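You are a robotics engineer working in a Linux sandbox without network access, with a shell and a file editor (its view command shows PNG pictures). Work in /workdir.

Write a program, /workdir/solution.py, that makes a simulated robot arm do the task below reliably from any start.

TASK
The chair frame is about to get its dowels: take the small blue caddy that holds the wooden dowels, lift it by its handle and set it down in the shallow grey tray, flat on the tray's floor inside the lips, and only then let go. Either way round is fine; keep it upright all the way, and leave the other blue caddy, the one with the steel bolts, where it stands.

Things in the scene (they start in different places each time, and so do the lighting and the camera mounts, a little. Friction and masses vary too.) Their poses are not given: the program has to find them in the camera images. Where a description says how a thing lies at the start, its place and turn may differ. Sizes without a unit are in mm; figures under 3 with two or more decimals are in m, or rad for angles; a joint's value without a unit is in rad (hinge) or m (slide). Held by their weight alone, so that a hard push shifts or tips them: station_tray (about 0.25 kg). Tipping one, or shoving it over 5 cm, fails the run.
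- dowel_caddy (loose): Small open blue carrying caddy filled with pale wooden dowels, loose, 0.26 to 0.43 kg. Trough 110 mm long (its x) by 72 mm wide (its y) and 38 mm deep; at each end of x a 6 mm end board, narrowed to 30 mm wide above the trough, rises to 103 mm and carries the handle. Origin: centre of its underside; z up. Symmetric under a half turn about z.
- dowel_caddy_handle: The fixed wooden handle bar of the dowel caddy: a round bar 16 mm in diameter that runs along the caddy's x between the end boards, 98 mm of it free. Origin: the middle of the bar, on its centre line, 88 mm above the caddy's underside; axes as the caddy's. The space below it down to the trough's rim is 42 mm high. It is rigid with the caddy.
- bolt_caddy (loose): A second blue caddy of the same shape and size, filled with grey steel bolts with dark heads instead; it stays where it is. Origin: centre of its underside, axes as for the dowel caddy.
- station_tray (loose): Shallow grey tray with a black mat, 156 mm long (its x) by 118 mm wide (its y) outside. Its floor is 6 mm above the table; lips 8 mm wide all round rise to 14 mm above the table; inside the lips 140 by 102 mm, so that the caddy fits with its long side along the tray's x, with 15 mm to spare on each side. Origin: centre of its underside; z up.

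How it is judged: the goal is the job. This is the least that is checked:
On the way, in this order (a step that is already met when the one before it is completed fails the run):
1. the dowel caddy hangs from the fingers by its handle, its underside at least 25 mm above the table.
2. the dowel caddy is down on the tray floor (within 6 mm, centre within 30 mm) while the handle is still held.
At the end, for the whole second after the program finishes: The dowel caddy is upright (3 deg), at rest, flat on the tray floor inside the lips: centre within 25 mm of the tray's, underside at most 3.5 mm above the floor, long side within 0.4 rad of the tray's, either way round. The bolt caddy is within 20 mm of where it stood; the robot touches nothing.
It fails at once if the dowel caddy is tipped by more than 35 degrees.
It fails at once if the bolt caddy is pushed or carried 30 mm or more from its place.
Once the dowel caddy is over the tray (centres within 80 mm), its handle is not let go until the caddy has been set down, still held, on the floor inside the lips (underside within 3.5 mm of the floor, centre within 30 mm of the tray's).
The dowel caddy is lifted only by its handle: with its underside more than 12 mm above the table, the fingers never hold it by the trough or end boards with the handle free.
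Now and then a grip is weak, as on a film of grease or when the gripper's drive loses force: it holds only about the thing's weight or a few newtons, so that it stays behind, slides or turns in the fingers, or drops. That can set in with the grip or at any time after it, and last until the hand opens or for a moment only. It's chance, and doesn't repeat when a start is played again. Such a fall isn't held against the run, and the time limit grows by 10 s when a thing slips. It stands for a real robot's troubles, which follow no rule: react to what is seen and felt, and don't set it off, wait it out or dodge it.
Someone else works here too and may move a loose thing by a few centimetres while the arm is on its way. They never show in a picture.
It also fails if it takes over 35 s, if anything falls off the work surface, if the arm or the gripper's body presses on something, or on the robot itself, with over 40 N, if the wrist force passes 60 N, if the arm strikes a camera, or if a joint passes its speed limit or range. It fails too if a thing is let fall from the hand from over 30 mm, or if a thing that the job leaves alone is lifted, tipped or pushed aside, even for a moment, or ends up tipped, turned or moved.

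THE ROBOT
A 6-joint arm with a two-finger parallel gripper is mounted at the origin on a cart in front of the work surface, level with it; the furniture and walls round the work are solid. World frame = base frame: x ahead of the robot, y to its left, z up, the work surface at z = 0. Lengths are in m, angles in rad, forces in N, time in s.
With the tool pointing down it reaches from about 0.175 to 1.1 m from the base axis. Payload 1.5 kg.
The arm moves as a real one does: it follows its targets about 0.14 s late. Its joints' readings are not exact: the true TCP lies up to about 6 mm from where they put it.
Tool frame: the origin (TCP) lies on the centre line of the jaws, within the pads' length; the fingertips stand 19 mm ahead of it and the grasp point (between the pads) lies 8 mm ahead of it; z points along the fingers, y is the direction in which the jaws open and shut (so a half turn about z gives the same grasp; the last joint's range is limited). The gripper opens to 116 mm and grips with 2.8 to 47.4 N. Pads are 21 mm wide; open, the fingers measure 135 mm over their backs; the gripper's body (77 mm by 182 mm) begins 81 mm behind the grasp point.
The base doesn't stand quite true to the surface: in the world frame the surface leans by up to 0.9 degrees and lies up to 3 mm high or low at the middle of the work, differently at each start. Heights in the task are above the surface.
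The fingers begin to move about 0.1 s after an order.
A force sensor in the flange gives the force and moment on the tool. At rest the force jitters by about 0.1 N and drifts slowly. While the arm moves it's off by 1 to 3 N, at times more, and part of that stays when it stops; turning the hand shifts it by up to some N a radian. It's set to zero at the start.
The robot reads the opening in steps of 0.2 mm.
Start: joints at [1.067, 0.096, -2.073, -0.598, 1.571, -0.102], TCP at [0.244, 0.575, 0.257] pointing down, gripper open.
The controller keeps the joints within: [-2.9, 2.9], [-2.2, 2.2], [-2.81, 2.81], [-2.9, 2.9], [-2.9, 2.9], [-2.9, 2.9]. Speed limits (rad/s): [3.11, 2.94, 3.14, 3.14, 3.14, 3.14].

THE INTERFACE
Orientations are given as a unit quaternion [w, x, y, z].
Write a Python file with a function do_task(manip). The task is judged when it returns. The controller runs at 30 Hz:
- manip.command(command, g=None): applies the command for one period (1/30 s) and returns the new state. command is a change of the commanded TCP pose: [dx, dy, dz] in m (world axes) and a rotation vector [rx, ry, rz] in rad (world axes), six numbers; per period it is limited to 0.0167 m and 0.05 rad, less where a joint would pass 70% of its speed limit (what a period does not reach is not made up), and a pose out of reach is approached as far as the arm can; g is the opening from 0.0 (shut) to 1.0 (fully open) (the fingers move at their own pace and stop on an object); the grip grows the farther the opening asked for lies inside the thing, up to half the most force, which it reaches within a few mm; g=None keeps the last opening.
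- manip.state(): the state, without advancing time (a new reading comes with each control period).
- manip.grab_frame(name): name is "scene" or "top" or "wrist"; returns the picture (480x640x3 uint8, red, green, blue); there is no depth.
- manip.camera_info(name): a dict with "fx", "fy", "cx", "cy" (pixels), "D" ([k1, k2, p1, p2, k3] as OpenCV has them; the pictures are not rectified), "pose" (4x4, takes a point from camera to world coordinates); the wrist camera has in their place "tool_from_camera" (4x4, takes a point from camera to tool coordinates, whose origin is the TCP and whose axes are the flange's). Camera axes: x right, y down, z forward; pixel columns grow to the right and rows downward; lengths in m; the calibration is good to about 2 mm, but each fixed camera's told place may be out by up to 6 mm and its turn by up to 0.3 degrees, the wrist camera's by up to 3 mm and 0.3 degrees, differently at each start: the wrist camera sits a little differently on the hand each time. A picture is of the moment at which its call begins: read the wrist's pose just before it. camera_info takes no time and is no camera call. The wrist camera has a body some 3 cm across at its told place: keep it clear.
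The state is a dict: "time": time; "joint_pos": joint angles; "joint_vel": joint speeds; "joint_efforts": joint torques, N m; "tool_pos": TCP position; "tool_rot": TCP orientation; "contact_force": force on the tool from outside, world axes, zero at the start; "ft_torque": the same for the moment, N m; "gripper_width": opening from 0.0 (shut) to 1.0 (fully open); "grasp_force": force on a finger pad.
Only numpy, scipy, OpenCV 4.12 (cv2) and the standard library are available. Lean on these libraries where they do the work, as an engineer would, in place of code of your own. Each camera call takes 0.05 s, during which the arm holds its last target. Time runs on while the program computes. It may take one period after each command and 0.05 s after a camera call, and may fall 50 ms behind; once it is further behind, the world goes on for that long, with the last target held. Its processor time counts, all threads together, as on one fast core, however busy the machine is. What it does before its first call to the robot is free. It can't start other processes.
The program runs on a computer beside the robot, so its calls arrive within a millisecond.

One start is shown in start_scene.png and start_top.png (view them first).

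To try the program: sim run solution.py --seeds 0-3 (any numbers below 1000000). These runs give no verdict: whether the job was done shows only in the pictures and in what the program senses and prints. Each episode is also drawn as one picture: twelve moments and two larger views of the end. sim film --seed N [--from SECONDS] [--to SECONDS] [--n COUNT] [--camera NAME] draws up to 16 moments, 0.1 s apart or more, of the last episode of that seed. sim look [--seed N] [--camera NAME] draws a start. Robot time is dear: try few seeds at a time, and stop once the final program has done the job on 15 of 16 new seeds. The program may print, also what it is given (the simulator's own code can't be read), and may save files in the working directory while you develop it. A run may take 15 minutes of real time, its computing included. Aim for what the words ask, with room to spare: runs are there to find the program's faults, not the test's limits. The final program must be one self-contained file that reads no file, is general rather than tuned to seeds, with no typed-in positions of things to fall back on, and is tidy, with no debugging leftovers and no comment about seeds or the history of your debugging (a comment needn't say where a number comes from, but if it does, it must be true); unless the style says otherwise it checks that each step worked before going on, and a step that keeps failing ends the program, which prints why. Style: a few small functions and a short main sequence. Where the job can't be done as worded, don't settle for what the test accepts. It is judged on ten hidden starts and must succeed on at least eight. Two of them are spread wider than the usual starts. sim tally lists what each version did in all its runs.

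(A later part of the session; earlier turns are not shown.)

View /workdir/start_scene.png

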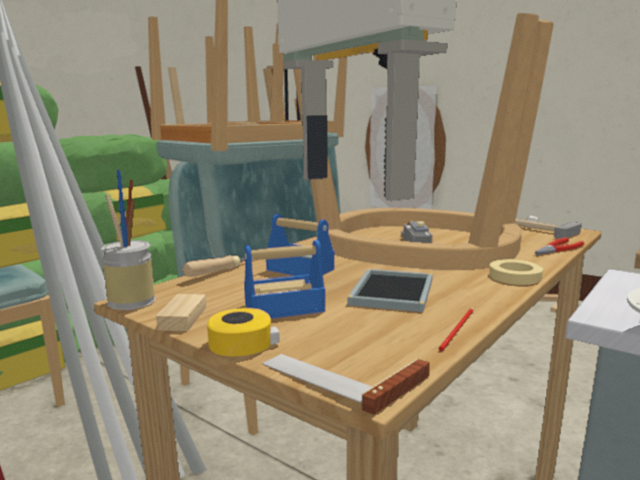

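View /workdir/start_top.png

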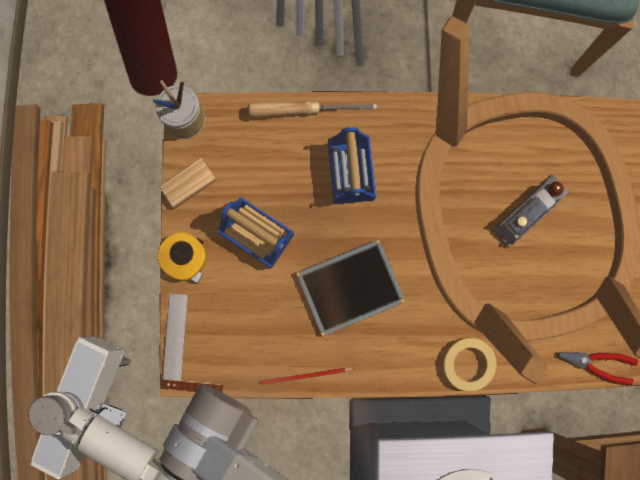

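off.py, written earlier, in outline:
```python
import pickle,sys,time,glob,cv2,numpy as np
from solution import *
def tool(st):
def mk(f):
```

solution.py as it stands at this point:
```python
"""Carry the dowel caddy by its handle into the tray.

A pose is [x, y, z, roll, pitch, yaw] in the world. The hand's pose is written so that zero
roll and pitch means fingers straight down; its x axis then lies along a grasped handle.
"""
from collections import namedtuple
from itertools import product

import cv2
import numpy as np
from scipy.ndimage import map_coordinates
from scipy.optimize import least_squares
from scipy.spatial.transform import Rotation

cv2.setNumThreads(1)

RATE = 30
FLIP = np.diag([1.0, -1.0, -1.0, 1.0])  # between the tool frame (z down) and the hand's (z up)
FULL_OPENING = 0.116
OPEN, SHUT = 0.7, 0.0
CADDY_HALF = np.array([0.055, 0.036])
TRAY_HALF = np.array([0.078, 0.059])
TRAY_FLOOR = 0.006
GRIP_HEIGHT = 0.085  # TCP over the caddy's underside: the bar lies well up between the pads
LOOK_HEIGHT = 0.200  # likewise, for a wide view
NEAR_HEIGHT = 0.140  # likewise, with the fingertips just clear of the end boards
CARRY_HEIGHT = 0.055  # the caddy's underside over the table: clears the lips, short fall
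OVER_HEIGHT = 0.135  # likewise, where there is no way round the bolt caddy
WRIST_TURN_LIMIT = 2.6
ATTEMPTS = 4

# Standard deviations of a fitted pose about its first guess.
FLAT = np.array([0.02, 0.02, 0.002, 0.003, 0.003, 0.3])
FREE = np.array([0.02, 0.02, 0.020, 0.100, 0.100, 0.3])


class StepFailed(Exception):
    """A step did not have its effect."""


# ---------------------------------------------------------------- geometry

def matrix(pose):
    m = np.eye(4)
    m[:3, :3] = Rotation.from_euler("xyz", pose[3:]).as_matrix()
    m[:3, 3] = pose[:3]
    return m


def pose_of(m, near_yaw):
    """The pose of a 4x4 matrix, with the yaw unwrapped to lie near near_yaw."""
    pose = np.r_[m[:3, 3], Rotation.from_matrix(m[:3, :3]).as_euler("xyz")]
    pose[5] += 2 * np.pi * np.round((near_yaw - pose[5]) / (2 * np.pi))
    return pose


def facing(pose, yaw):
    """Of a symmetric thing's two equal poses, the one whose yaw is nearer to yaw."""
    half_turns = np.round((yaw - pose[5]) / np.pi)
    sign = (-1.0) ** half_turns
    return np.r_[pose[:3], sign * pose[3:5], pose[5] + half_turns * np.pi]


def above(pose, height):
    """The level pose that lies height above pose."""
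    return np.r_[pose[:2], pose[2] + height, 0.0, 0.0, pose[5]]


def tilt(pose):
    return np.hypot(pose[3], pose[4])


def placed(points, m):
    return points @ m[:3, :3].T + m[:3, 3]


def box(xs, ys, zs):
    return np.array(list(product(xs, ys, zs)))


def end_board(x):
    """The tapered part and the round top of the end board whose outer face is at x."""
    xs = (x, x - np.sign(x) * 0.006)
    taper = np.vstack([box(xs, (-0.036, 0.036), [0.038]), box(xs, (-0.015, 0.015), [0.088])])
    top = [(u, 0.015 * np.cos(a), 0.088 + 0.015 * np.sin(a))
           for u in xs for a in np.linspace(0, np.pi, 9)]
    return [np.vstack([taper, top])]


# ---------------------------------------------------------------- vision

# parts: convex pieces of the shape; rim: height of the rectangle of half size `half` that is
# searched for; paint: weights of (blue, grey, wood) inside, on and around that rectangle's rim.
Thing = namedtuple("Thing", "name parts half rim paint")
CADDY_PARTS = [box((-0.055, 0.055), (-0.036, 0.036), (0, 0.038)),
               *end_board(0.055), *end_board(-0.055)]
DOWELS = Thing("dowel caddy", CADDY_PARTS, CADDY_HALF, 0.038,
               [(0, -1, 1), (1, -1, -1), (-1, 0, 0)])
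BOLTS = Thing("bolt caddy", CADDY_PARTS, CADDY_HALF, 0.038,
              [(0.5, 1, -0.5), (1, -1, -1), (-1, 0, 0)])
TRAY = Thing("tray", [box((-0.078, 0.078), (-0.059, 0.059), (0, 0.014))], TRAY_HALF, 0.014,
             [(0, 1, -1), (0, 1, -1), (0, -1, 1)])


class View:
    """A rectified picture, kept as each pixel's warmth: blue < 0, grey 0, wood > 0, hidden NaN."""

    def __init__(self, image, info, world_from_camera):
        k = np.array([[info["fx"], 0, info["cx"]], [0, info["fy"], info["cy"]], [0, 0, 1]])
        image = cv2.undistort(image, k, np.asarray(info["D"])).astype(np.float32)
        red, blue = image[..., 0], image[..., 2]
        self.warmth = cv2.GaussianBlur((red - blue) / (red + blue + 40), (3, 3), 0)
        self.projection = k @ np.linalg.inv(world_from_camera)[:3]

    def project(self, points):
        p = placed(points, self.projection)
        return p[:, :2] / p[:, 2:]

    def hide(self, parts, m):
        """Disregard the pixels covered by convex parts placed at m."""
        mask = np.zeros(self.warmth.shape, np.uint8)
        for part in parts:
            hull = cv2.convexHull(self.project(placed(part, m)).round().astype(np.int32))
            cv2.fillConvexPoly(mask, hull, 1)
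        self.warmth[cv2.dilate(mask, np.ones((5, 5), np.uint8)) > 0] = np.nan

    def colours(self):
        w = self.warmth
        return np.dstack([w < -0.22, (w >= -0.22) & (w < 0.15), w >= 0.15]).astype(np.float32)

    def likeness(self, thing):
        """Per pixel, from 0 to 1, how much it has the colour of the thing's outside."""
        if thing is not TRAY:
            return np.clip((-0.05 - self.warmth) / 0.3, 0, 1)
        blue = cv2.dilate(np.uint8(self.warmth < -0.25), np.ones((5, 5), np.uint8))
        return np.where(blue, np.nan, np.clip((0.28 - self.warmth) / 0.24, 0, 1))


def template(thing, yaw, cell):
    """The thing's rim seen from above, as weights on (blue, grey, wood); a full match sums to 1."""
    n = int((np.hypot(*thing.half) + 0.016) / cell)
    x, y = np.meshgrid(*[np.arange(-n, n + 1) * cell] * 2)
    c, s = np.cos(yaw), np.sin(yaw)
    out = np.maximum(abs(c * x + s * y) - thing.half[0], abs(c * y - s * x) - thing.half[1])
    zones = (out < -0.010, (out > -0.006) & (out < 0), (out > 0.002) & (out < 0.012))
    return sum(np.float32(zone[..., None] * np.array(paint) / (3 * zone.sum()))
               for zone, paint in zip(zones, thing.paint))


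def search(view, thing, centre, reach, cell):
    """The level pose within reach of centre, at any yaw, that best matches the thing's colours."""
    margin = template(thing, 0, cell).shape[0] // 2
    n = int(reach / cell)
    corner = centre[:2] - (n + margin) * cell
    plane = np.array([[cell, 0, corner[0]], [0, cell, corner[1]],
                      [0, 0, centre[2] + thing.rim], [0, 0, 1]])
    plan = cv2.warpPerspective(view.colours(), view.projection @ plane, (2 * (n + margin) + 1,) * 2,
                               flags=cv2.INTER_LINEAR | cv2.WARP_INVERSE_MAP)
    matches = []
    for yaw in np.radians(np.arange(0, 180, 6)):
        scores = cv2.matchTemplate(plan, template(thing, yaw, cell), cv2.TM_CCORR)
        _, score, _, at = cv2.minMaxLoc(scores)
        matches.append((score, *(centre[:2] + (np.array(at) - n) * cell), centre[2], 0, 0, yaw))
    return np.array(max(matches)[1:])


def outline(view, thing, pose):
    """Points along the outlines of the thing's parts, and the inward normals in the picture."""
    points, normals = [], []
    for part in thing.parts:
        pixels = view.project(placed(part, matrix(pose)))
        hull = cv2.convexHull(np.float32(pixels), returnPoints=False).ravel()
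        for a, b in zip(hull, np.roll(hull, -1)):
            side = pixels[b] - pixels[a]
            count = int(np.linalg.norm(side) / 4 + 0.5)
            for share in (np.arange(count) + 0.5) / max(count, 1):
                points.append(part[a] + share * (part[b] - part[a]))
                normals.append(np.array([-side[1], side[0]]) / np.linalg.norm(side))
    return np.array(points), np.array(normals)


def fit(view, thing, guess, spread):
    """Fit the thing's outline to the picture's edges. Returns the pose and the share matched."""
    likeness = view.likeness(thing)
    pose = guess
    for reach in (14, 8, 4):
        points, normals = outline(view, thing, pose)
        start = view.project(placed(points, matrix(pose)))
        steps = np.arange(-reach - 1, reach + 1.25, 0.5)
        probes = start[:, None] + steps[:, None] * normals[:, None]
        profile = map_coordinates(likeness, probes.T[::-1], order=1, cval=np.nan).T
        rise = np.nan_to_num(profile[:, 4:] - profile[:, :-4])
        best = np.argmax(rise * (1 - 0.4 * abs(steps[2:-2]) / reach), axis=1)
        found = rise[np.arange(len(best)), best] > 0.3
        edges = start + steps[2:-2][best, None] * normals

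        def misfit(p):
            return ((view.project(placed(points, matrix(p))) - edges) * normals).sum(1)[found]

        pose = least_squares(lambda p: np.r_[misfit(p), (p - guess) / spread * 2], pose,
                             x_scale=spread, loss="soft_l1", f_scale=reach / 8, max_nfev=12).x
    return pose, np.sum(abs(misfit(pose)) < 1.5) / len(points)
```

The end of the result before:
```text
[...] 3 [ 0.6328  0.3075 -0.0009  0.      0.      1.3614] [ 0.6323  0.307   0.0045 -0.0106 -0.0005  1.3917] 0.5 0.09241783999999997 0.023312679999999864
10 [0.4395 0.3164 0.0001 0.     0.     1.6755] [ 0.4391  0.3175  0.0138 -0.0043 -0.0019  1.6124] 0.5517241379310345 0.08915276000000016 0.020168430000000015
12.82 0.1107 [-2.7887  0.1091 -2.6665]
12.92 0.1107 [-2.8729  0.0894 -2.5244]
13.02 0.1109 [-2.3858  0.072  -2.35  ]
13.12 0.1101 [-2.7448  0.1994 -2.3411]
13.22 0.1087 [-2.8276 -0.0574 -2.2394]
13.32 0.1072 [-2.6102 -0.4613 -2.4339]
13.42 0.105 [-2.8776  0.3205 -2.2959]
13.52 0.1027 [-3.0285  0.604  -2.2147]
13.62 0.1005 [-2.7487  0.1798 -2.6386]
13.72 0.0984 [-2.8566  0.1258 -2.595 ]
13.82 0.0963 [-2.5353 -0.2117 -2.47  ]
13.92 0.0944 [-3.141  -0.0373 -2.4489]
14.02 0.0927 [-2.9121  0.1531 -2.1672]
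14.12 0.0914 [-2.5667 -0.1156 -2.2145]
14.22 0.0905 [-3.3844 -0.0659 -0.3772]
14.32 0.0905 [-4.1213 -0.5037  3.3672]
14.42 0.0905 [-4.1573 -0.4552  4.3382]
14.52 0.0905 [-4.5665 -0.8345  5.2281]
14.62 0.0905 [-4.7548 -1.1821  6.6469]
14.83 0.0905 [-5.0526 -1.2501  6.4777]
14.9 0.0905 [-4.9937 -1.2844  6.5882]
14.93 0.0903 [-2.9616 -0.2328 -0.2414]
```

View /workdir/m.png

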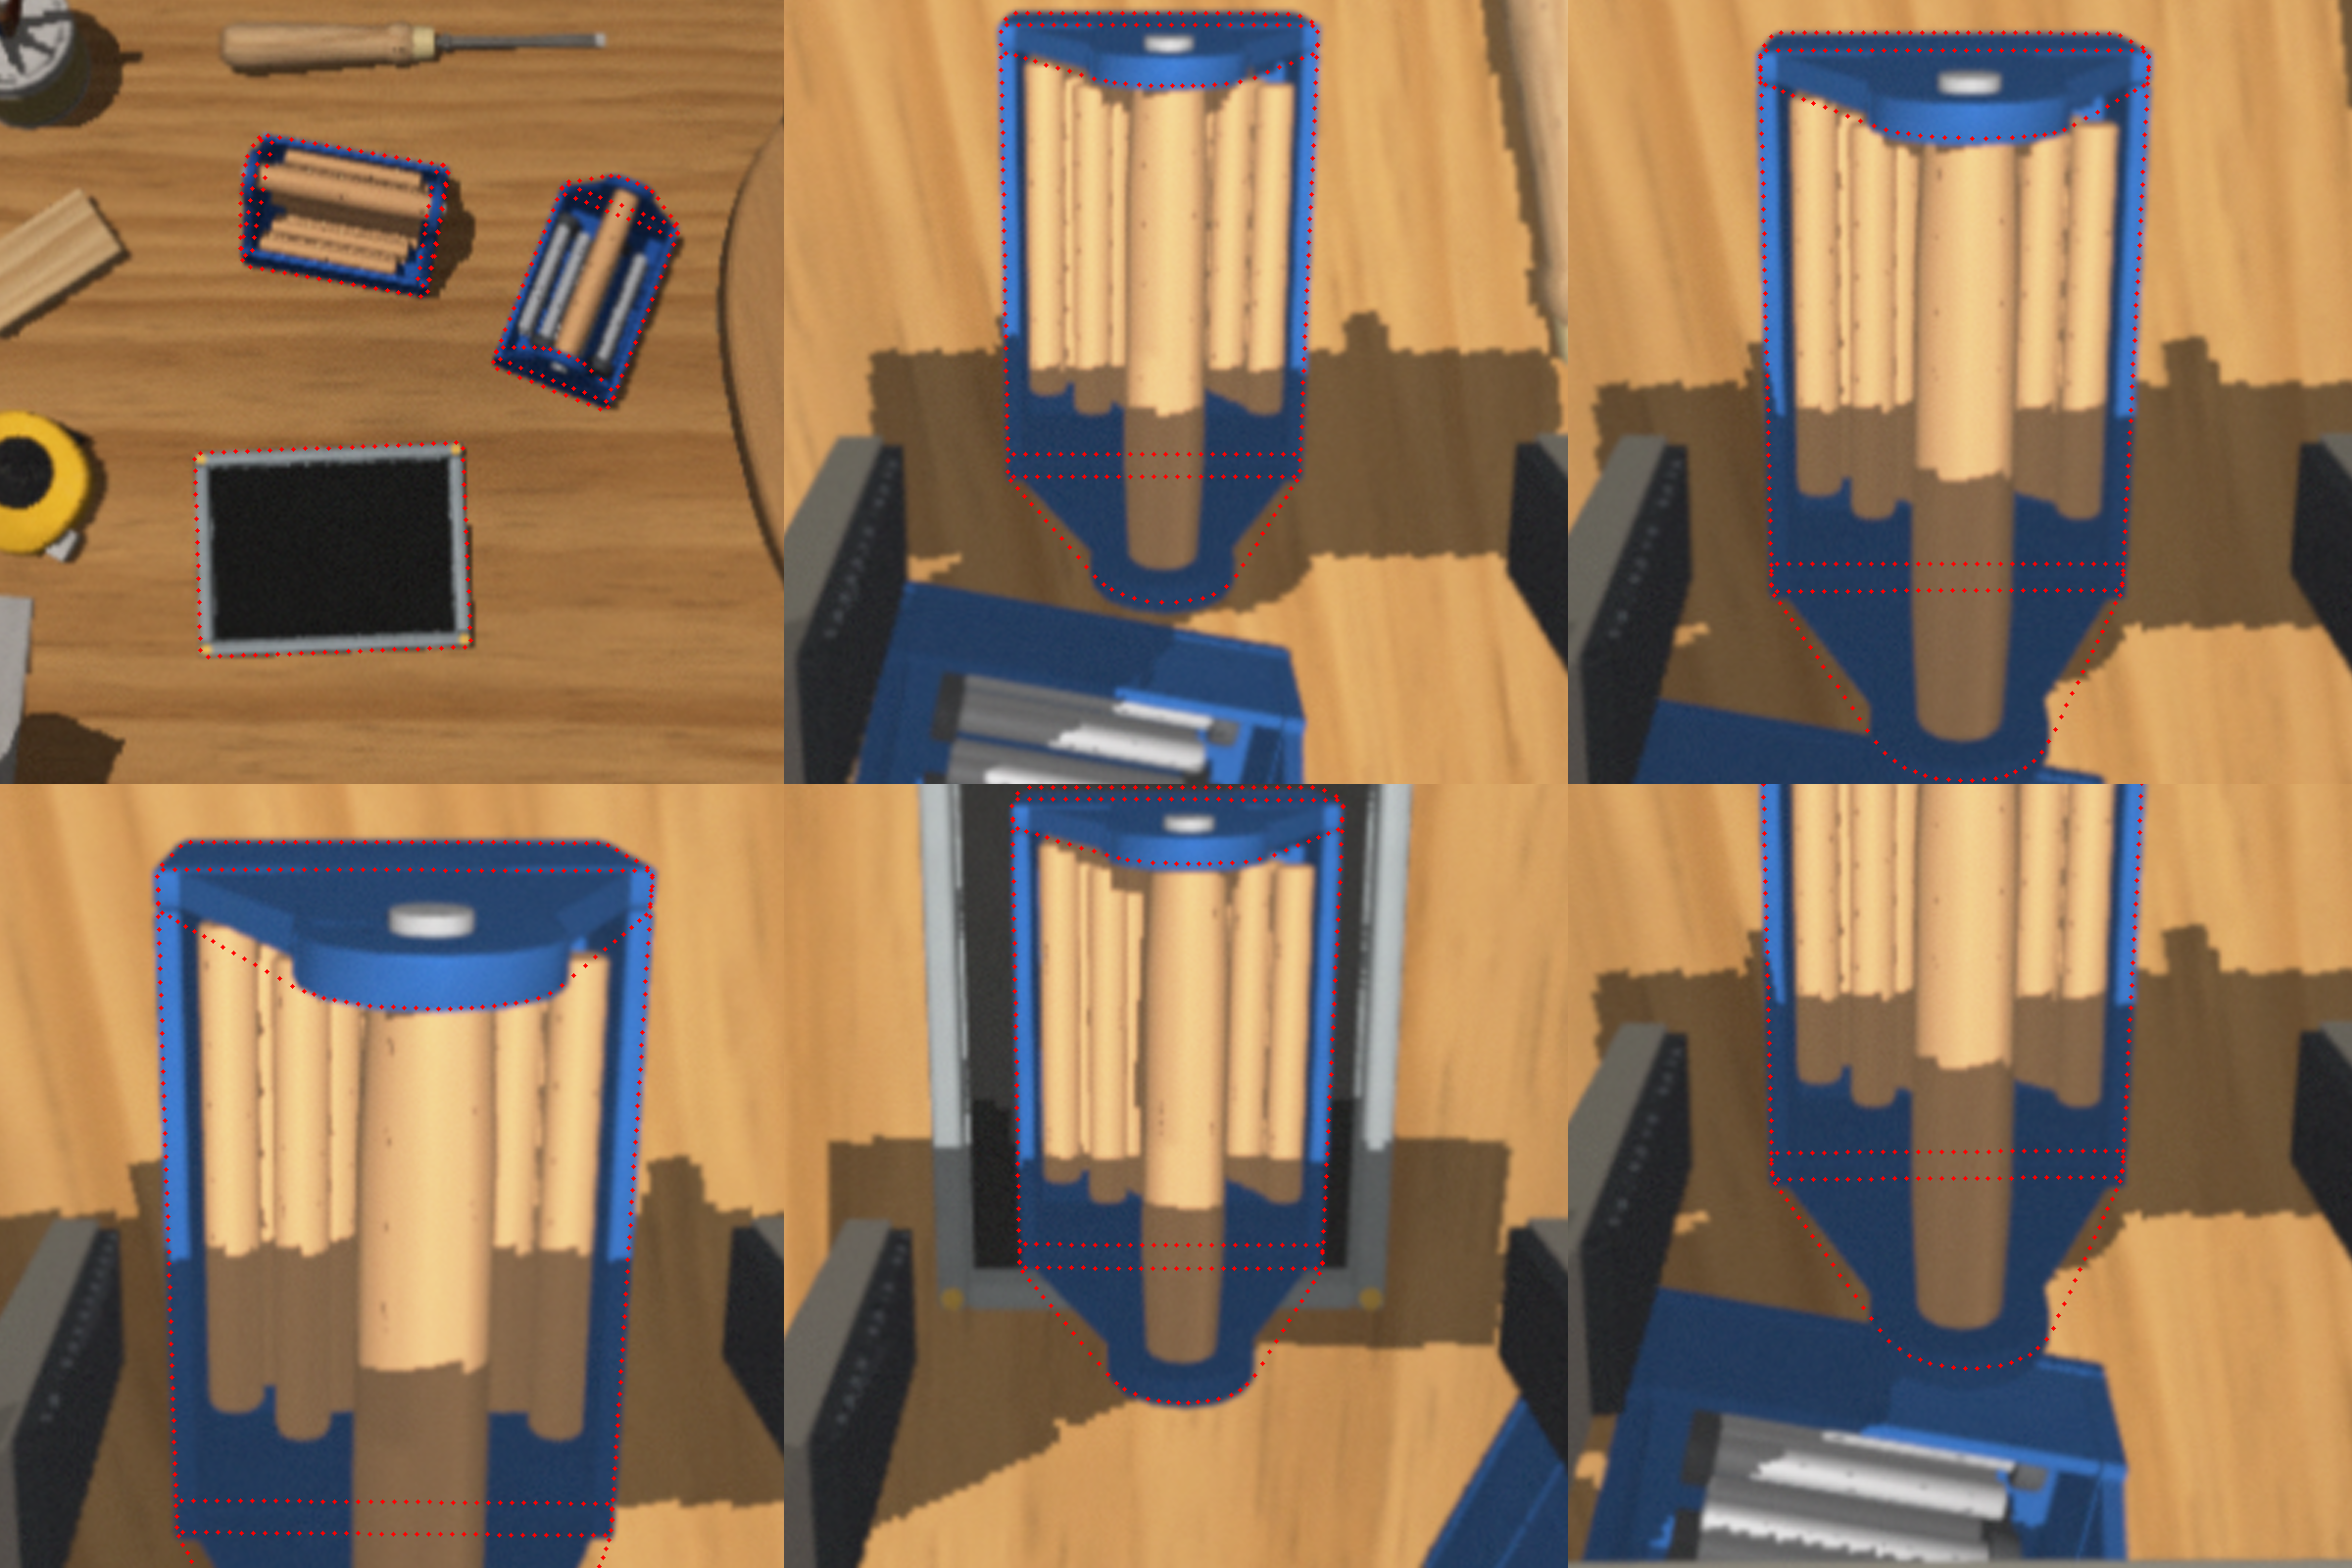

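```bash
cd /workdir; python3 - <<'E'
s=open('solution.py').read()
a=s.index('def end_board'); b=s.index('# ---------------------------------------------------------------- vision')
s=s[:a]+'''def end_board(x):
    """The tapered part and the round top of the end board whose outer face is at x."""
    xs = (x, x - np.sign(x) * 0.006)
    taper = np.vstack([box(xs, (-0.036, 0.036), [0.038]), box(xs, (-0.014, 0.014), [0.083])])
    top = [(u, 0.015 * np.cos(a), 0.088 + 0.015 * np.sin(a))
           for u in xs for a in np.linspace(-0.3, np.pi + 0.3, 11)]
    return [taper, np.array(top)]


def gripper_parts(gap):
    """Boxes round the fingers and the edge of the body, in the hand's frame."""
    fingers = [box((-0.013, 0.013), (side * gap / 2, side * (gap / 2 + 0.016)), (-0.02, 0.07))
               for side in (-1, 1)]
    return fingers + [box((-0.04, 0.02), (-0.09, 0.09), (0.06, 0.075))]


'''+s[b:]
s=s.replace('''        self.warmth = cv2.GaussianBlur((red - blue) / (red + blue + 40), (3, 3), 0)
''','''        self.blueness = cv2.GaussianBlur(blue - red, (3, 3), 0)
        self.warmth = -self.blueness / cv2.GaussianBlur(red + blue + 40, (3, 3), 0)
''')
s=s.replace('''"""A rectified picture, kept as each pixel's warmth: blue < 0, grey 0, wood > 0, hidden NaN."""''','''"""A rectified picture. Its warmth is < 0 on blue, 0 on grey, > 0 on wood, NaN if hidden."""''')
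a=s.index('def fit(')
s=s[:a]+'''def find_edges(view, likeness, pixels, normals, reach):
    """Look along each normal for where the thing begins. Returns the places, found, visible."""
    steps = np.arange(-reach - 1, reach + 1.25, 0.5)
    probes = (pixels[:, None] + steps[:, None] * normals[:, None]).T[::-1]
    like, blueness = (map_coordinates(image, probes, order=1, cval=np.nan).T
                      for image in (likeness, view.blueness))
    steps = steps[2:-2]
    begins = like[:, 4:] - like[:, :-4] > 0.25
    rise = np.where(begins, blueness[:, 4:] - blueness[:, :-4], 0) * (1 - 0.4 * abs(steps) / reach)
    edges = pixels + steps[rise.argmax(1), None] * normals
    return edges, rise.max(1) > 0, np.isfinite(like[:, like.shape[1] // 2])


def fit(view, thing, guess, spread):
    """Fit the thing's outline to the picture. Returns the share of it that matches, and the pose."""
    likeness = view.likeness(thing)
    pose = guess
    for reach in (14, 8, 4):
        points, normals = outline(view, thing, pose)
        pixels = view.project(placed(points, matrix(pose)))
        edges, found, visible = find_edges(view, likeness, pixels, normals, reach)

        def misfit(p):
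            return ((view.project(placed(points, matrix(p))) - edges) * normals).sum(1)[found]

        pose = least_squares(lambda p: np.r_[misfit(p), 2 * (p - guess) / spread], pose,
                             x_scale=spread, loss="soft_l1", f_scale=reach / 8, max_nfev=10).x
    return np.sum(abs(misfit(pose)) < 1.5) / max(visible.sum(), len(points) / 3), pose


def accept(thing, share, pose):
    if share < MIN_MATCH:
        raise StepFailed(f"cannot make out the {thing.name} ({share:.0%} of its outline matches)")
    return pose


def find_flat(view, thing, near, reach=0.07, cell=0.002):
    """The pose of a thing that stands flat on the table within reach of the pose near."""
    pose = accept(thing, *fit(view, thing, search(view, thing, near, reach, cell), FLAT))
    return facing(pose, near[5])


def fit_caddy(view, guess):
    """The dowel caddy's full pose: it may lean on a lip or have turned in the fingers."""
    rim = matrix([0, 0, DOWELS.rim, 0, 0, 0])
    leans = [matrix([0, 0, 0, roll, pitch, 0])
             for roll, pitch in ((0, 0), (0.17, 0), (-0.17, 0), (0, 0.13), (0, -0.13))]
    starts = [pose_of(matrix(guess) @ rim @ lean @ np.linalg.inv(rim), guess[5]) for lean in leans]
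    fits = [fit(view, DOWELS, start, FREE) for start in starts]
    return accept(DOWELS, *max(fits, key=lambda result: result[0]))


def find_caddy(view, near):
    return facing(fit_caddy(view, search(view, DOWELS, near, 0.08, 0.002)), near[5])


def find_tray_under(view, caddy, near):
    view.hide([np.vstack(CADDY_PARTS)], matrix(caddy))
    return find_flat(view, TRAY, near)


def survey(manip):
    """Find everything from the top camera, searching round the middle of its picture."""
    info = manip.camera_info("top")
    view = View(manip.grab_frame("top"), info, info["pose"])
    eye, axis = info["pose"][:3, 3], info["pose"][:3, 2]
    middle = np.r_[eye - axis * eye[2] / axis[2], 0, 0, 0]
    caddy, bolts, tray = (find_flat(view, thing, middle, 0.33, 0.003)
                          for thing in (DOWELS, BOLTS, TRAY))
    if distance(caddy, bolts) < 2 * CADDY_HALF[1]:
        raise StepFailed("cannot tell the two caddies apart")
    return SimpleNamespace(caddy=caddy, bolts=[bolts], tray=tray, table_seen=False)


# ---------------------------------------------------------------- motion

class Arm:
    """Moves the hand from rest to rest and reads its senses."""

    def __init__(self, manip):
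        self.manip = manip

    def frame(self):
        state = self.manip.state()
        m = np.eye(4)
        m[:3, :3] = Rotation.from_quat(np.roll(state["tool_rot"], -1)).as_matrix()
        m[:3, 3] = state["tool_pos"]
        return m @ FLIP

    def pose(self):
        """The hand's pose, with the yaw unwrapped as the base and wrist joints give it."""
        joints = self.manip.state()["joint_pos"]
        return pose_of(self.frame(), joints[0] - joints[5])

    def gap(self):
        return self.manip.state()["gripper_width"] * FULL_OPENING

    def force(self):
        return np.array(self.manip.state()["contact_force"])

    def holding(self):
        """Whether the fingers are shut on something as thick as the handle."""
        return 0.008 < self.gap() < 0.022

    def grip_is_firm(self):
        return self.manip.state()["grasp_force"] > FIRM_GRIP

    def look(self):
        hand, gap, info = self.frame(), self.gap(), self.manip.camera_info("wrist")
        view = View(self.manip.grab_frame("wrist"), info, hand @ FLIP @ info["tool_from_camera"])
        view.hide(gripper_parts(gap), hand)
        return view

    def settle(self):
        for period in range(RATE // 2):
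            state = self.manip.command(np.zeros(6))
            if period >= 4 and np.abs(state["joint_vel"]).max() < 0.015:
                break

    def set_fingers(self, opening):
        """Open or shut the fingers and wait until they have stopped."""
        gaps = []
        while len(gaps) < 8 or (np.ptp(gaps[-4:]) > 0.0003 and len(gaps) < 2 * RATE):
            self.manip.command(np.zeros(6), opening)
            gaps.append(self.gap())

    def follow(self, poses, stop, opening=None):
        """Step through poses, one a period, and settle. Returns whether stop() cut this short."""
        stopped = False
        for a, b in zip(poses, poses[1:]):
            turn = Rotation.from_matrix(matrix(b)[:3, :3] @ matrix(a)[:3, :3].T).as_rotvec()
            self.manip.command(np.r_[b[:3] - a[:3], turn], opening)
            if stopped := stop():
                break
        self.settle()
        return stopped

    def move(self, goal, speed=0.35, bend=None, opening=None, loaded=False):
        """Move smoothly to goal, stopping on a knock or, if loaded, on losing the handle."""
        start, force = self.pose(), self.force()
        bend = (start + goal) / 2 if bend is None else bend
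        pace = np.diff(curve(start, bend, goal, np.linspace(0, 1, 21)), axis=0) * 20
        seconds = max(np.linalg.norm(pace[:, :3], axis=1).mean() / speed,
                      np.linalg.norm(pace[:, 3:], axis=1).max() / TURN_SPEED) * np.pi / 2
        shares = (1 - np.cos(np.linspace(0, np.pi, int(max(seconds, 0.35) * RATE) + 2))) / 2

        def trouble():
            return np.linalg.norm(self.force() - force) > KNOCK or (loaded and not self.holding())

        stopped = self.follow(curve(start, bend, goal, shares), trouble, opening)
        if loaded and not self.holding():
            raise StepFailed("the handle slipped out of the fingers")
        if stopped:
            raise StepFailed("the hand knocked against something")

    def touch_down(self, depth):
        """Creep down by at most depth. Returns whether something now bears the load."""
        start, hanging = self.pose(), self.force()[2]
        poses = [start - [0, 0, d, 0, 0, 0] for d in np.arange(0, depth, CREEP_SPEED / RATE)]
        self.follow(poses, lambda: self.force()[2] > hanging + 3.5 or not self.holding())
        if not self.holding():
            raise StepFailed("the handle slipped out of the fingers")
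        return self.force()[2] > hanging + 1.8


def curve(start, bend, goal, shares):
    """Poses on the quadratic Bezier curve from start to goal that is drawn towards bend."""
    s = shares[:, None]
    return (1 - s) ** 2 * start + 2 * s * (1 - s) * bend + s ** 2 * goal


def clearance(poses, obstacles):
    """For each pose of the dowel caddy, the gap on the table's plan to the nearest obstacle."""
    corners = CADDY_HALF @ [[1, 1, -1, -1, 1], [1j, -1j, -1j, 1j, 1j]]
    border = np.linspace(corners[:-1], corners[1:], 12).ravel()
    points = (poses[:, :2] @ [1, 1j])[:, None] + np.exp(1j * poses[:, 5:]) * border
    gaps = []
    for other in obstacles:
        local = (points - complex(*other[:2])) * np.exp(-1j * other[5])
        gaps.append(np.maximum(abs(local.real) - CADDY_HALF[0], abs(local.imag) - CADDY_HALF[1]))
    return np.min(gaps, axis=(0, 2))


def plan_bend(start, goal, obstacles):
    """The bend of a short path well clear of the obstacles, and the least gap along it."""
    options = []
    shifts = np.linspace(-0.12, 0.12, 7)
    for dx, dy, turned in product(shifts, shifts, (-0.5, 0, 0.5)):
        bend = (start + goal) / 2 + [dx, dy, 0, 0, 0, turned * (goal[5] - start[5])]
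        gaps = clearance(curve(start, bend, goal, np.linspace(0, 1, 25)), obstacles)
        crowding = np.mean(np.maximum(1 - gaps / 0.04, 0) ** 2)
        options.append((crowding + 0.3 * np.hypot(dx, dy) + 0.02 * abs(turned), bend, gaps.min()))
    return min(options, key=lambda option: option[0])[1:]


def choose_way_round(arm, scene):
    """The caddy's pose that needs the least turn and keeps the wrist in range up to the tray."""
    def wrist_turn(caddy):
        return max(abs(np.arctan2(pose[1], pose[0]) - pose[5])
                   for pose in (caddy, facing(scene.tray, caddy[5])))

    yaw = arm.pose()[5]
    ways = [facing(scene.caddy, yaw + turn) for turn in (0, -np.pi, np.pi)]
    return min(ways, key=lambda way: (max(wrist_turn(way), WRIST_TURN_LIMIT), abs(way[5] - yaw)))


# ---------------------------------------------------------------- the job

def hand_over(caddy, height):
    """The hand's pose on the caddy's own vertical; a lean too small to be sure of is ignored."""
    pose = pose_of(matrix(caddy) @ matrix([0, 0, height, 0, 0, 0]), caddy[5])
    return pose if tilt(pose) > LEVEL else above(pose, 0)


def hand_to_bring(arm, caddy, goal):
    """The hand's pose that brings the held caddy from where it is to goal."""
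    if tilt(caddy) < LEVEL / 2:
        caddy = above(caddy, 0)
    return pose_of(matrix(goal) @ np.linalg.inv(matrix(caddy)) @ arm.frame(), goal[5])


def see_held(arm):
    """A wrist view, and the pose in it of the caddy that is in the hand."""
    view = arm.look()
    guess = pose_of(arm.frame() @ matrix([0, 0, -GRIP_HEIGHT, 0, 0, 0]), arm.pose()[5])
    return view, fit_caddy(view, guess)


def is_seated(caddy, tray):
    """Whether the caddy is level with its whole underside inside the tray's lips."""
    corners = placed(box((-0.055, 0.055), (-0.036, 0.036), [0]),
                     np.linalg.inv(matrix(tray)) @ matrix(caddy))
    return tilt(caddy) < LEVEL and np.all(abs(corners[:, :2]) < TRAY_HALF - TRAY_LIP)


def may_put_back(scene):
    """Near the tray the handle is kept hold of until the caddy is seated."""
    return distance(scene.caddy, scene.tray) > 0.11


def inspect(arm, scene):
    """Look at the dowel caddy from well above, and at the bolt caddy if it is in view."""
    here = arm.pose()
    if here[2] < scene.caddy[2] + NEAR_HEIGHT + 0.02:
        arm.move(np.r_[here[:2], scene.tray[2] + LOOK_HEIGHT, here[3:]], opening=OPEN)
    scene.caddy = choose_way_round(arm, scene)
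    arm.move(above(scene.caddy, LOOK_HEIGHT), opening=OPEN)
    view = arm.look()
    scene.caddy = find_caddy(view, scene.caddy)
    if not scene.table_seen:
        scene.tray[2], scene.table_seen = scene.caddy[2], True
    view.hide([np.vstack(CADDY_PARTS)], matrix(scene.caddy))
    with suppress(StepFailed):
        scene.bolts.append(find_flat(view, BOLTS, scene.bolts[0], 0.05))


def reach_handle(arm, scene):
    """Bring the open fingers round the handle, looking afresh at each stop."""
    for height in (NEAR_HEIGHT, GRIP_HEIGHT):
        for _ in range(3):
            arm.move(hand_over(scene.caddy, height), speed=0.2)
            scene.caddy = find_caddy(arm.look(), scene.caddy)
            goal, here = hand_over(scene.caddy, height), arm.pose()
            if distance(goal, here) < 0.004 and abs(goal[5] - here[5]) < 0.06:
                break
            if height == GRIP_HEIGHT and distance(goal, here) > 0.01:
                raise StepFailed("the caddy moved from under the hand")
        else:
            raise StepFailed("cannot line up with the handle")


def grip_and_lift(arm, scene):
    """Lift the caddy by its handle; a grip that proves weak is given up while that is safe."""
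    arm.set_fingers(SHUT)
    if not arm.holding():
        raise StepFailed(f"the fingers missed the handle (gap {arm.gap() * 1000:.0f} mm)")
    if not arm.grip_is_firm() and may_put_back(scene):
        arm.set_fingers(OPEN)
        raise StepFailed("the grip is weak")
    arm.move(arm.pose() + [0, 0, CARRY_HEIGHT, 0, 0, 0], speed=0.12, loaded=True)
    _, caddy = see_held(arm)
    lifted = caddy[2] - scene.caddy[2]
    if (lifted < CARRY_HEIGHT - 0.008 or not arm.grip_is_firm()) and may_put_back(scene):
        arm.move(arm.pose() - [0, 0, max(lifted - 0.01, 0), 0, 0, 0], speed=0.12, loaded=True)
        if arm.touch_down(0.02):
            arm.set_fingers(OPEN)
        raise StepFailed("the handle slides in the fingers")


def carry(arm, scene):
    """Bring the hanging caddy over the tray, round the bolt caddy or else over it."""
    _, caddy = see_held(arm)
    low = scene.tray[2] + CARRY_HEIGHT
    if caddy[2] < low - 0.01 or tilt(caddy) > LEVEL:
        arm.move(hand_to_bring(arm, caddy, above(caddy, low - caddy[2])), 0.12, loaded=True)
        _, caddy = see_held(arm)
    scene.tray = facing(scene.tray, caddy[5])
    start, goal = arm.pose(), hand_to_bring(arm, caddy, above(scene.tray, CARRY_HEIGHT))
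    bend, gap = plan_bend(start, goal, scene.bolts)
    if gap > 0.012:
        arm.move(goal, CARRY_SPEED, bend, loaded=True)
    else:
        rise = [0, 0, OVER_HEIGHT - CARRY_HEIGHT, 0, 0, 0]
        for pose in (start + rise, goal + rise, goal + rise - np.array(rise) / 4):
            arm.move(pose, CARRY_SPEED, loaded=True)


def set_down(arm, scene):
    """Line the caddy up with the tray as it lies now, and lower it until the floor bears it."""
    for _ in range(4):
        view, caddy = see_held(arm)
        scene.tray = find_tray_under(view, caddy, scene.tray)
        lined_up = distance(caddy, scene.tray) < 0.006 and abs(caddy[5] - scene.tray[5]) < 0.06
        low = caddy[2] < scene.tray[2] + HOVER_HEIGHT + 0.006
        if lined_up and low:
            break
        height = HOVER_HEIGHT if lined_up else max(caddy[2] - scene.tray[2], 0.035)
        arm.move(hand_to_bring(arm, caddy, above(scene.tray, height)), 0.12, loaded=True)
    else:
        raise StepFailed("cannot line up with the tray")
    if not arm.touch_down(caddy[2] - scene.tray[2] - TRAY_FLOOR + 0.012):
        raise StepFailed("did not feel the tray's floor")
    view, caddy = see_held(arm)
    scene.tray = find_tray_under(view, caddy, scene.tray)
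    if not (is_seated(caddy, scene.tray) and arm.holding()):
        raise StepFailed("the caddy did not come down flat inside the lips")


def let_go(arm, scene):
    """Open, withdraw upwards and check that the caddy has stayed seated."""
    arm.set_fingers(OPEN)
    arm.move(above(arm.pose(), LOOK_HEIGHT - GRIP_HEIGHT), speed=0.25)
    view = arm.look()
    scene.caddy = find_caddy(view, above(scene.tray, TRAY_FLOOR))
    scene.tray = find_tray_under(view, scene.caddy, scene.tray)
    if not is_seated(scene.caddy, scene.tray):
        raise StepFailed("the caddy is not seated after letting go")


def deliver(arm, scene):
    """Carry and set down; if that fails, the caddy is next looked for under the hand."""
    try:
        carry(arm, scene)
        set_down(arm, scene)
    finally:
        here = arm.pose()
        scene.caddy = above(here, scene.tray[2] - here[2])


def do_task(manip):
    arm, scene = Arm(manip), None
    for _ in range(ATTEMPTS):
        try:
            scene = scene or survey(manip)
            if not arm.holding():
                inspect(arm, scene)
                reach_handle(arm, scene)
                grip_and_lift(arm, scene)
            deliver(arm, scene)
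            let_go(arm, scene)
            print("Done: the dowel caddy stands in the tray.")
            return
        except StepFailed as failure:
            print(f"At {manip.state()['time']:.1f} s: {failure}.")
    print(f"Giving up after {ATTEMPTS} attempts.")
'''
s=s.replace('''from itertools import product
''','''from contextlib import suppress
from itertools import product
from types import SimpleNamespace
''')
s=s.replace("OPEN, SHUT = 0.7, 0.0","OPEN, SHUT = 0.55, 0.0")
s=s.replace("TRAY_FLOOR = 0.006\n","TRAY_FLOOR = 0.006\nTRAY_LIP = 0.008\n")
s=s.replace('''WRIST_TURN_LIMIT = 2.6
ATTEMPTS = 4
''','''HOVER_HEIGHT = 0.022  # likewise, for the last look before touching down
CARRY_SPEED = 0.22
CREEP_SPEED = 0.014
TURN_SPEED = 1.3
WRIST_TURN_LIMIT = 2.5
FIRM_GRIP = 15.0  # N on a pad
KNOCK = 15.0  # N on the tool
LEVEL = 0.045  # a smaller tilt counts as upright
MIN_MATCH = 0.3  # share of a thing's visible outline that must lie on edges in the picture
ATTEMPTS = 5
''')
s=s.replace('''def placed(''','''def distance(a, b):
    return np.hypot(*(a[:2] - b[:2]))


def placed(''')
open('solution.py','w').write(s)
E
cat > off2.py <<'E'
from off import *
import solution as S
W=[f for f in F if f[0]=='wrist']
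def mw(f):
    v=mk(f); v.hide(gripper_parts(f[1]['gripper_width']*.116),tool(f[1])@FLIP); return v
out=[]
for i in (1,2,3,4,5,6,7,8,9,10):
    v=mw(W[i]); h=pose_of(tool(W[i][1])@FLIP,1.5); t=time.process_time()
    if i in(1,2,10): p=find_caddy(v,np.r_[h[:2]+.03,0,0,0,1.5])
    else: p=fit_caddy(v,above(h,-.085))
    print(i,p,fit(v,DOWELS,p,FREE)[0],'rel',pose_of(np.linalg.inv(matrix(h))@matrix(p),0),round(time.process_time()-t,3)); draw(v,DOWELS,p,1.5)
    if i>=6:
        for d in ((0,0),(.04,.03),(-.05,.02)):
            tr=find_tray_under(v,p,np.array([.4375+d[0],.3164+d[1],0,0,0,1.6])); print('    ',tr,fit(v,TRAY,tr,FLAT)[0])
        draw(v,TRAY,tr,1.5)
    m=cv2.resize(np.uint8(np.isnan(v.warmth)),None,fx=1.5,fy=1.5)>0; v.img[m,1]=np.minimum(v.img[m,1].astype(int)+60,255)
    if i in(1,3,5,6,8,10): out.append(v.img[:,150:850])
cv2.imwrite('m.png',np.vstack([np.hstack(out[:3]),np.hstack(out[3:])]))
E
python3 off2.py
```

View /workdir/m.png

```text
1 [ 0.6317  0.307   0.0074 -0.0065  0.0747  1.3908] 0.5253164556962026 rel [-0.0024  0.0013 -0.1934 -0.0062  0.0764 -0.0033] 0.231
2 [ 0.632   0.307   0.0056 -0.0084  0.0878  1.3889] 0.5944272445820433 rel [-0.0024  0.0013 -0.135  -0.0085  0.0892 -0.0052] 0.248
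3 [0.6286 0.3085 0.0111 0.1032 0.1    1.3899] 0.6724738675958188 rel [-0.0007  0.0049 -0.0742  0.1026  0.1011 -0.0034] 0.179
4 [ 0.6344  0.3074  0.0072 -0.0016 -0.0035  1.3902] 0.6035714285714285 rel [-0.0008 -0.0011 -0.0781 -0.0021 -0.0023 -0.003 ] 0.179
5 [ 0.6343  0.308   0.0573 -0.0022 -0.0037  1.3916] 0.6107142857142858 rel [-0.0007 -0.0011 -0.0781 -0.0026 -0.0024 -0.0025] 0.18
6 [ 0.4393  0.3167  0.0579 -0.0001 -0.0073  1.6128] 0.6107142857142858 rel [-0.0004 -0.001  -0.078   0.0003 -0.0057 -0.0007] 0.163
     [ 0.4381  0.3152  0.0068 -0.0002 -0.0002  1.6161] 0.9644970414201184
     [ 0.4381  0.3152  0.0068 -0.0002 -0.0002  1.6161] 0.9644970414201184
     [ 0.4381  0.3152  0.0068 -0.0002 -0.0002  1.6161] 0.9644970414201184
7 [ 0.4386  0.3168  0.033  -0.0024 -0.0063  1.6109] 0.6035714285714285 rel [-0.0003 -0.001  -0.0777 -0.0024 -0.0048 -0.0036] 0.168
     [ 0.4381  0.3153  0.0065 -0.     -0.0001  1.6157] 0.9827586206896551
     [ 0.4381  0.3153  0.0065 -0.     -0.0001  1.6157] 0.9827586206896551
     [ 0.4381  0.3153  0.0065 -0.     -0.0001  1.6157] 0.9827586206896551
8 [0.4358 0.3169 0.0181 0.1076 0.0996 1.6151] 0.6690647482014388 rel [-0.0005  0.0025 -0.0724  0.1096  0.102   0.0008] 0.185
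     [ 0.4382  0.3153  0.0061 -0.     -0.0001  1.6167] 0.9944444444444445
     [ 0.4382  0.3153  0.0061 -0.     -0.0001  1.6167] 0.9944444444444445
     [ 0.4382  0.3153  0.0061 -0.     -0.0001  1.6167] 0.9944444444444445
9 [ 0.4393  0.3172  0.0133 -0.0035 -0.0056  1.6129] 0.6258503401360545 rel [-0.0003 -0.0013 -0.0767 -0.0025 -0.0037 -0.0017] 0.183
     [ 0.4382  0.3153  0.0063 -0.     -0.0001  1.6168] 0.9784172661870504
     [ 0.4382  0.3153  0.0063 -0.     -0.0001  1.6168] 0.9784172661870504
     [ 0.4382  0.3153  0.0063 -0.     -0.0001  1.6168] 0.9784172661870504
10 [ 0.4392  0.3163  0.0142 -0.0099  0.0727  1.6128] 0.5263157894736842 rel [-0.0004 -0.0025 -0.1852 -0.0119  0.0732 -0.0015] 0.219
     [ 0.4378  0.3152  0.0062 -0.0001 -0.0001  1.6154] 0.9506172839506173
     [ 0.4378  0.3152  0.0062 -0.0001 -0.0001  1.6154] 0.9506172839506173
     [ 0.4378  0.3152  0.0062 -0.0001 -0.0001  1.6154] 0.9506172839506173
```

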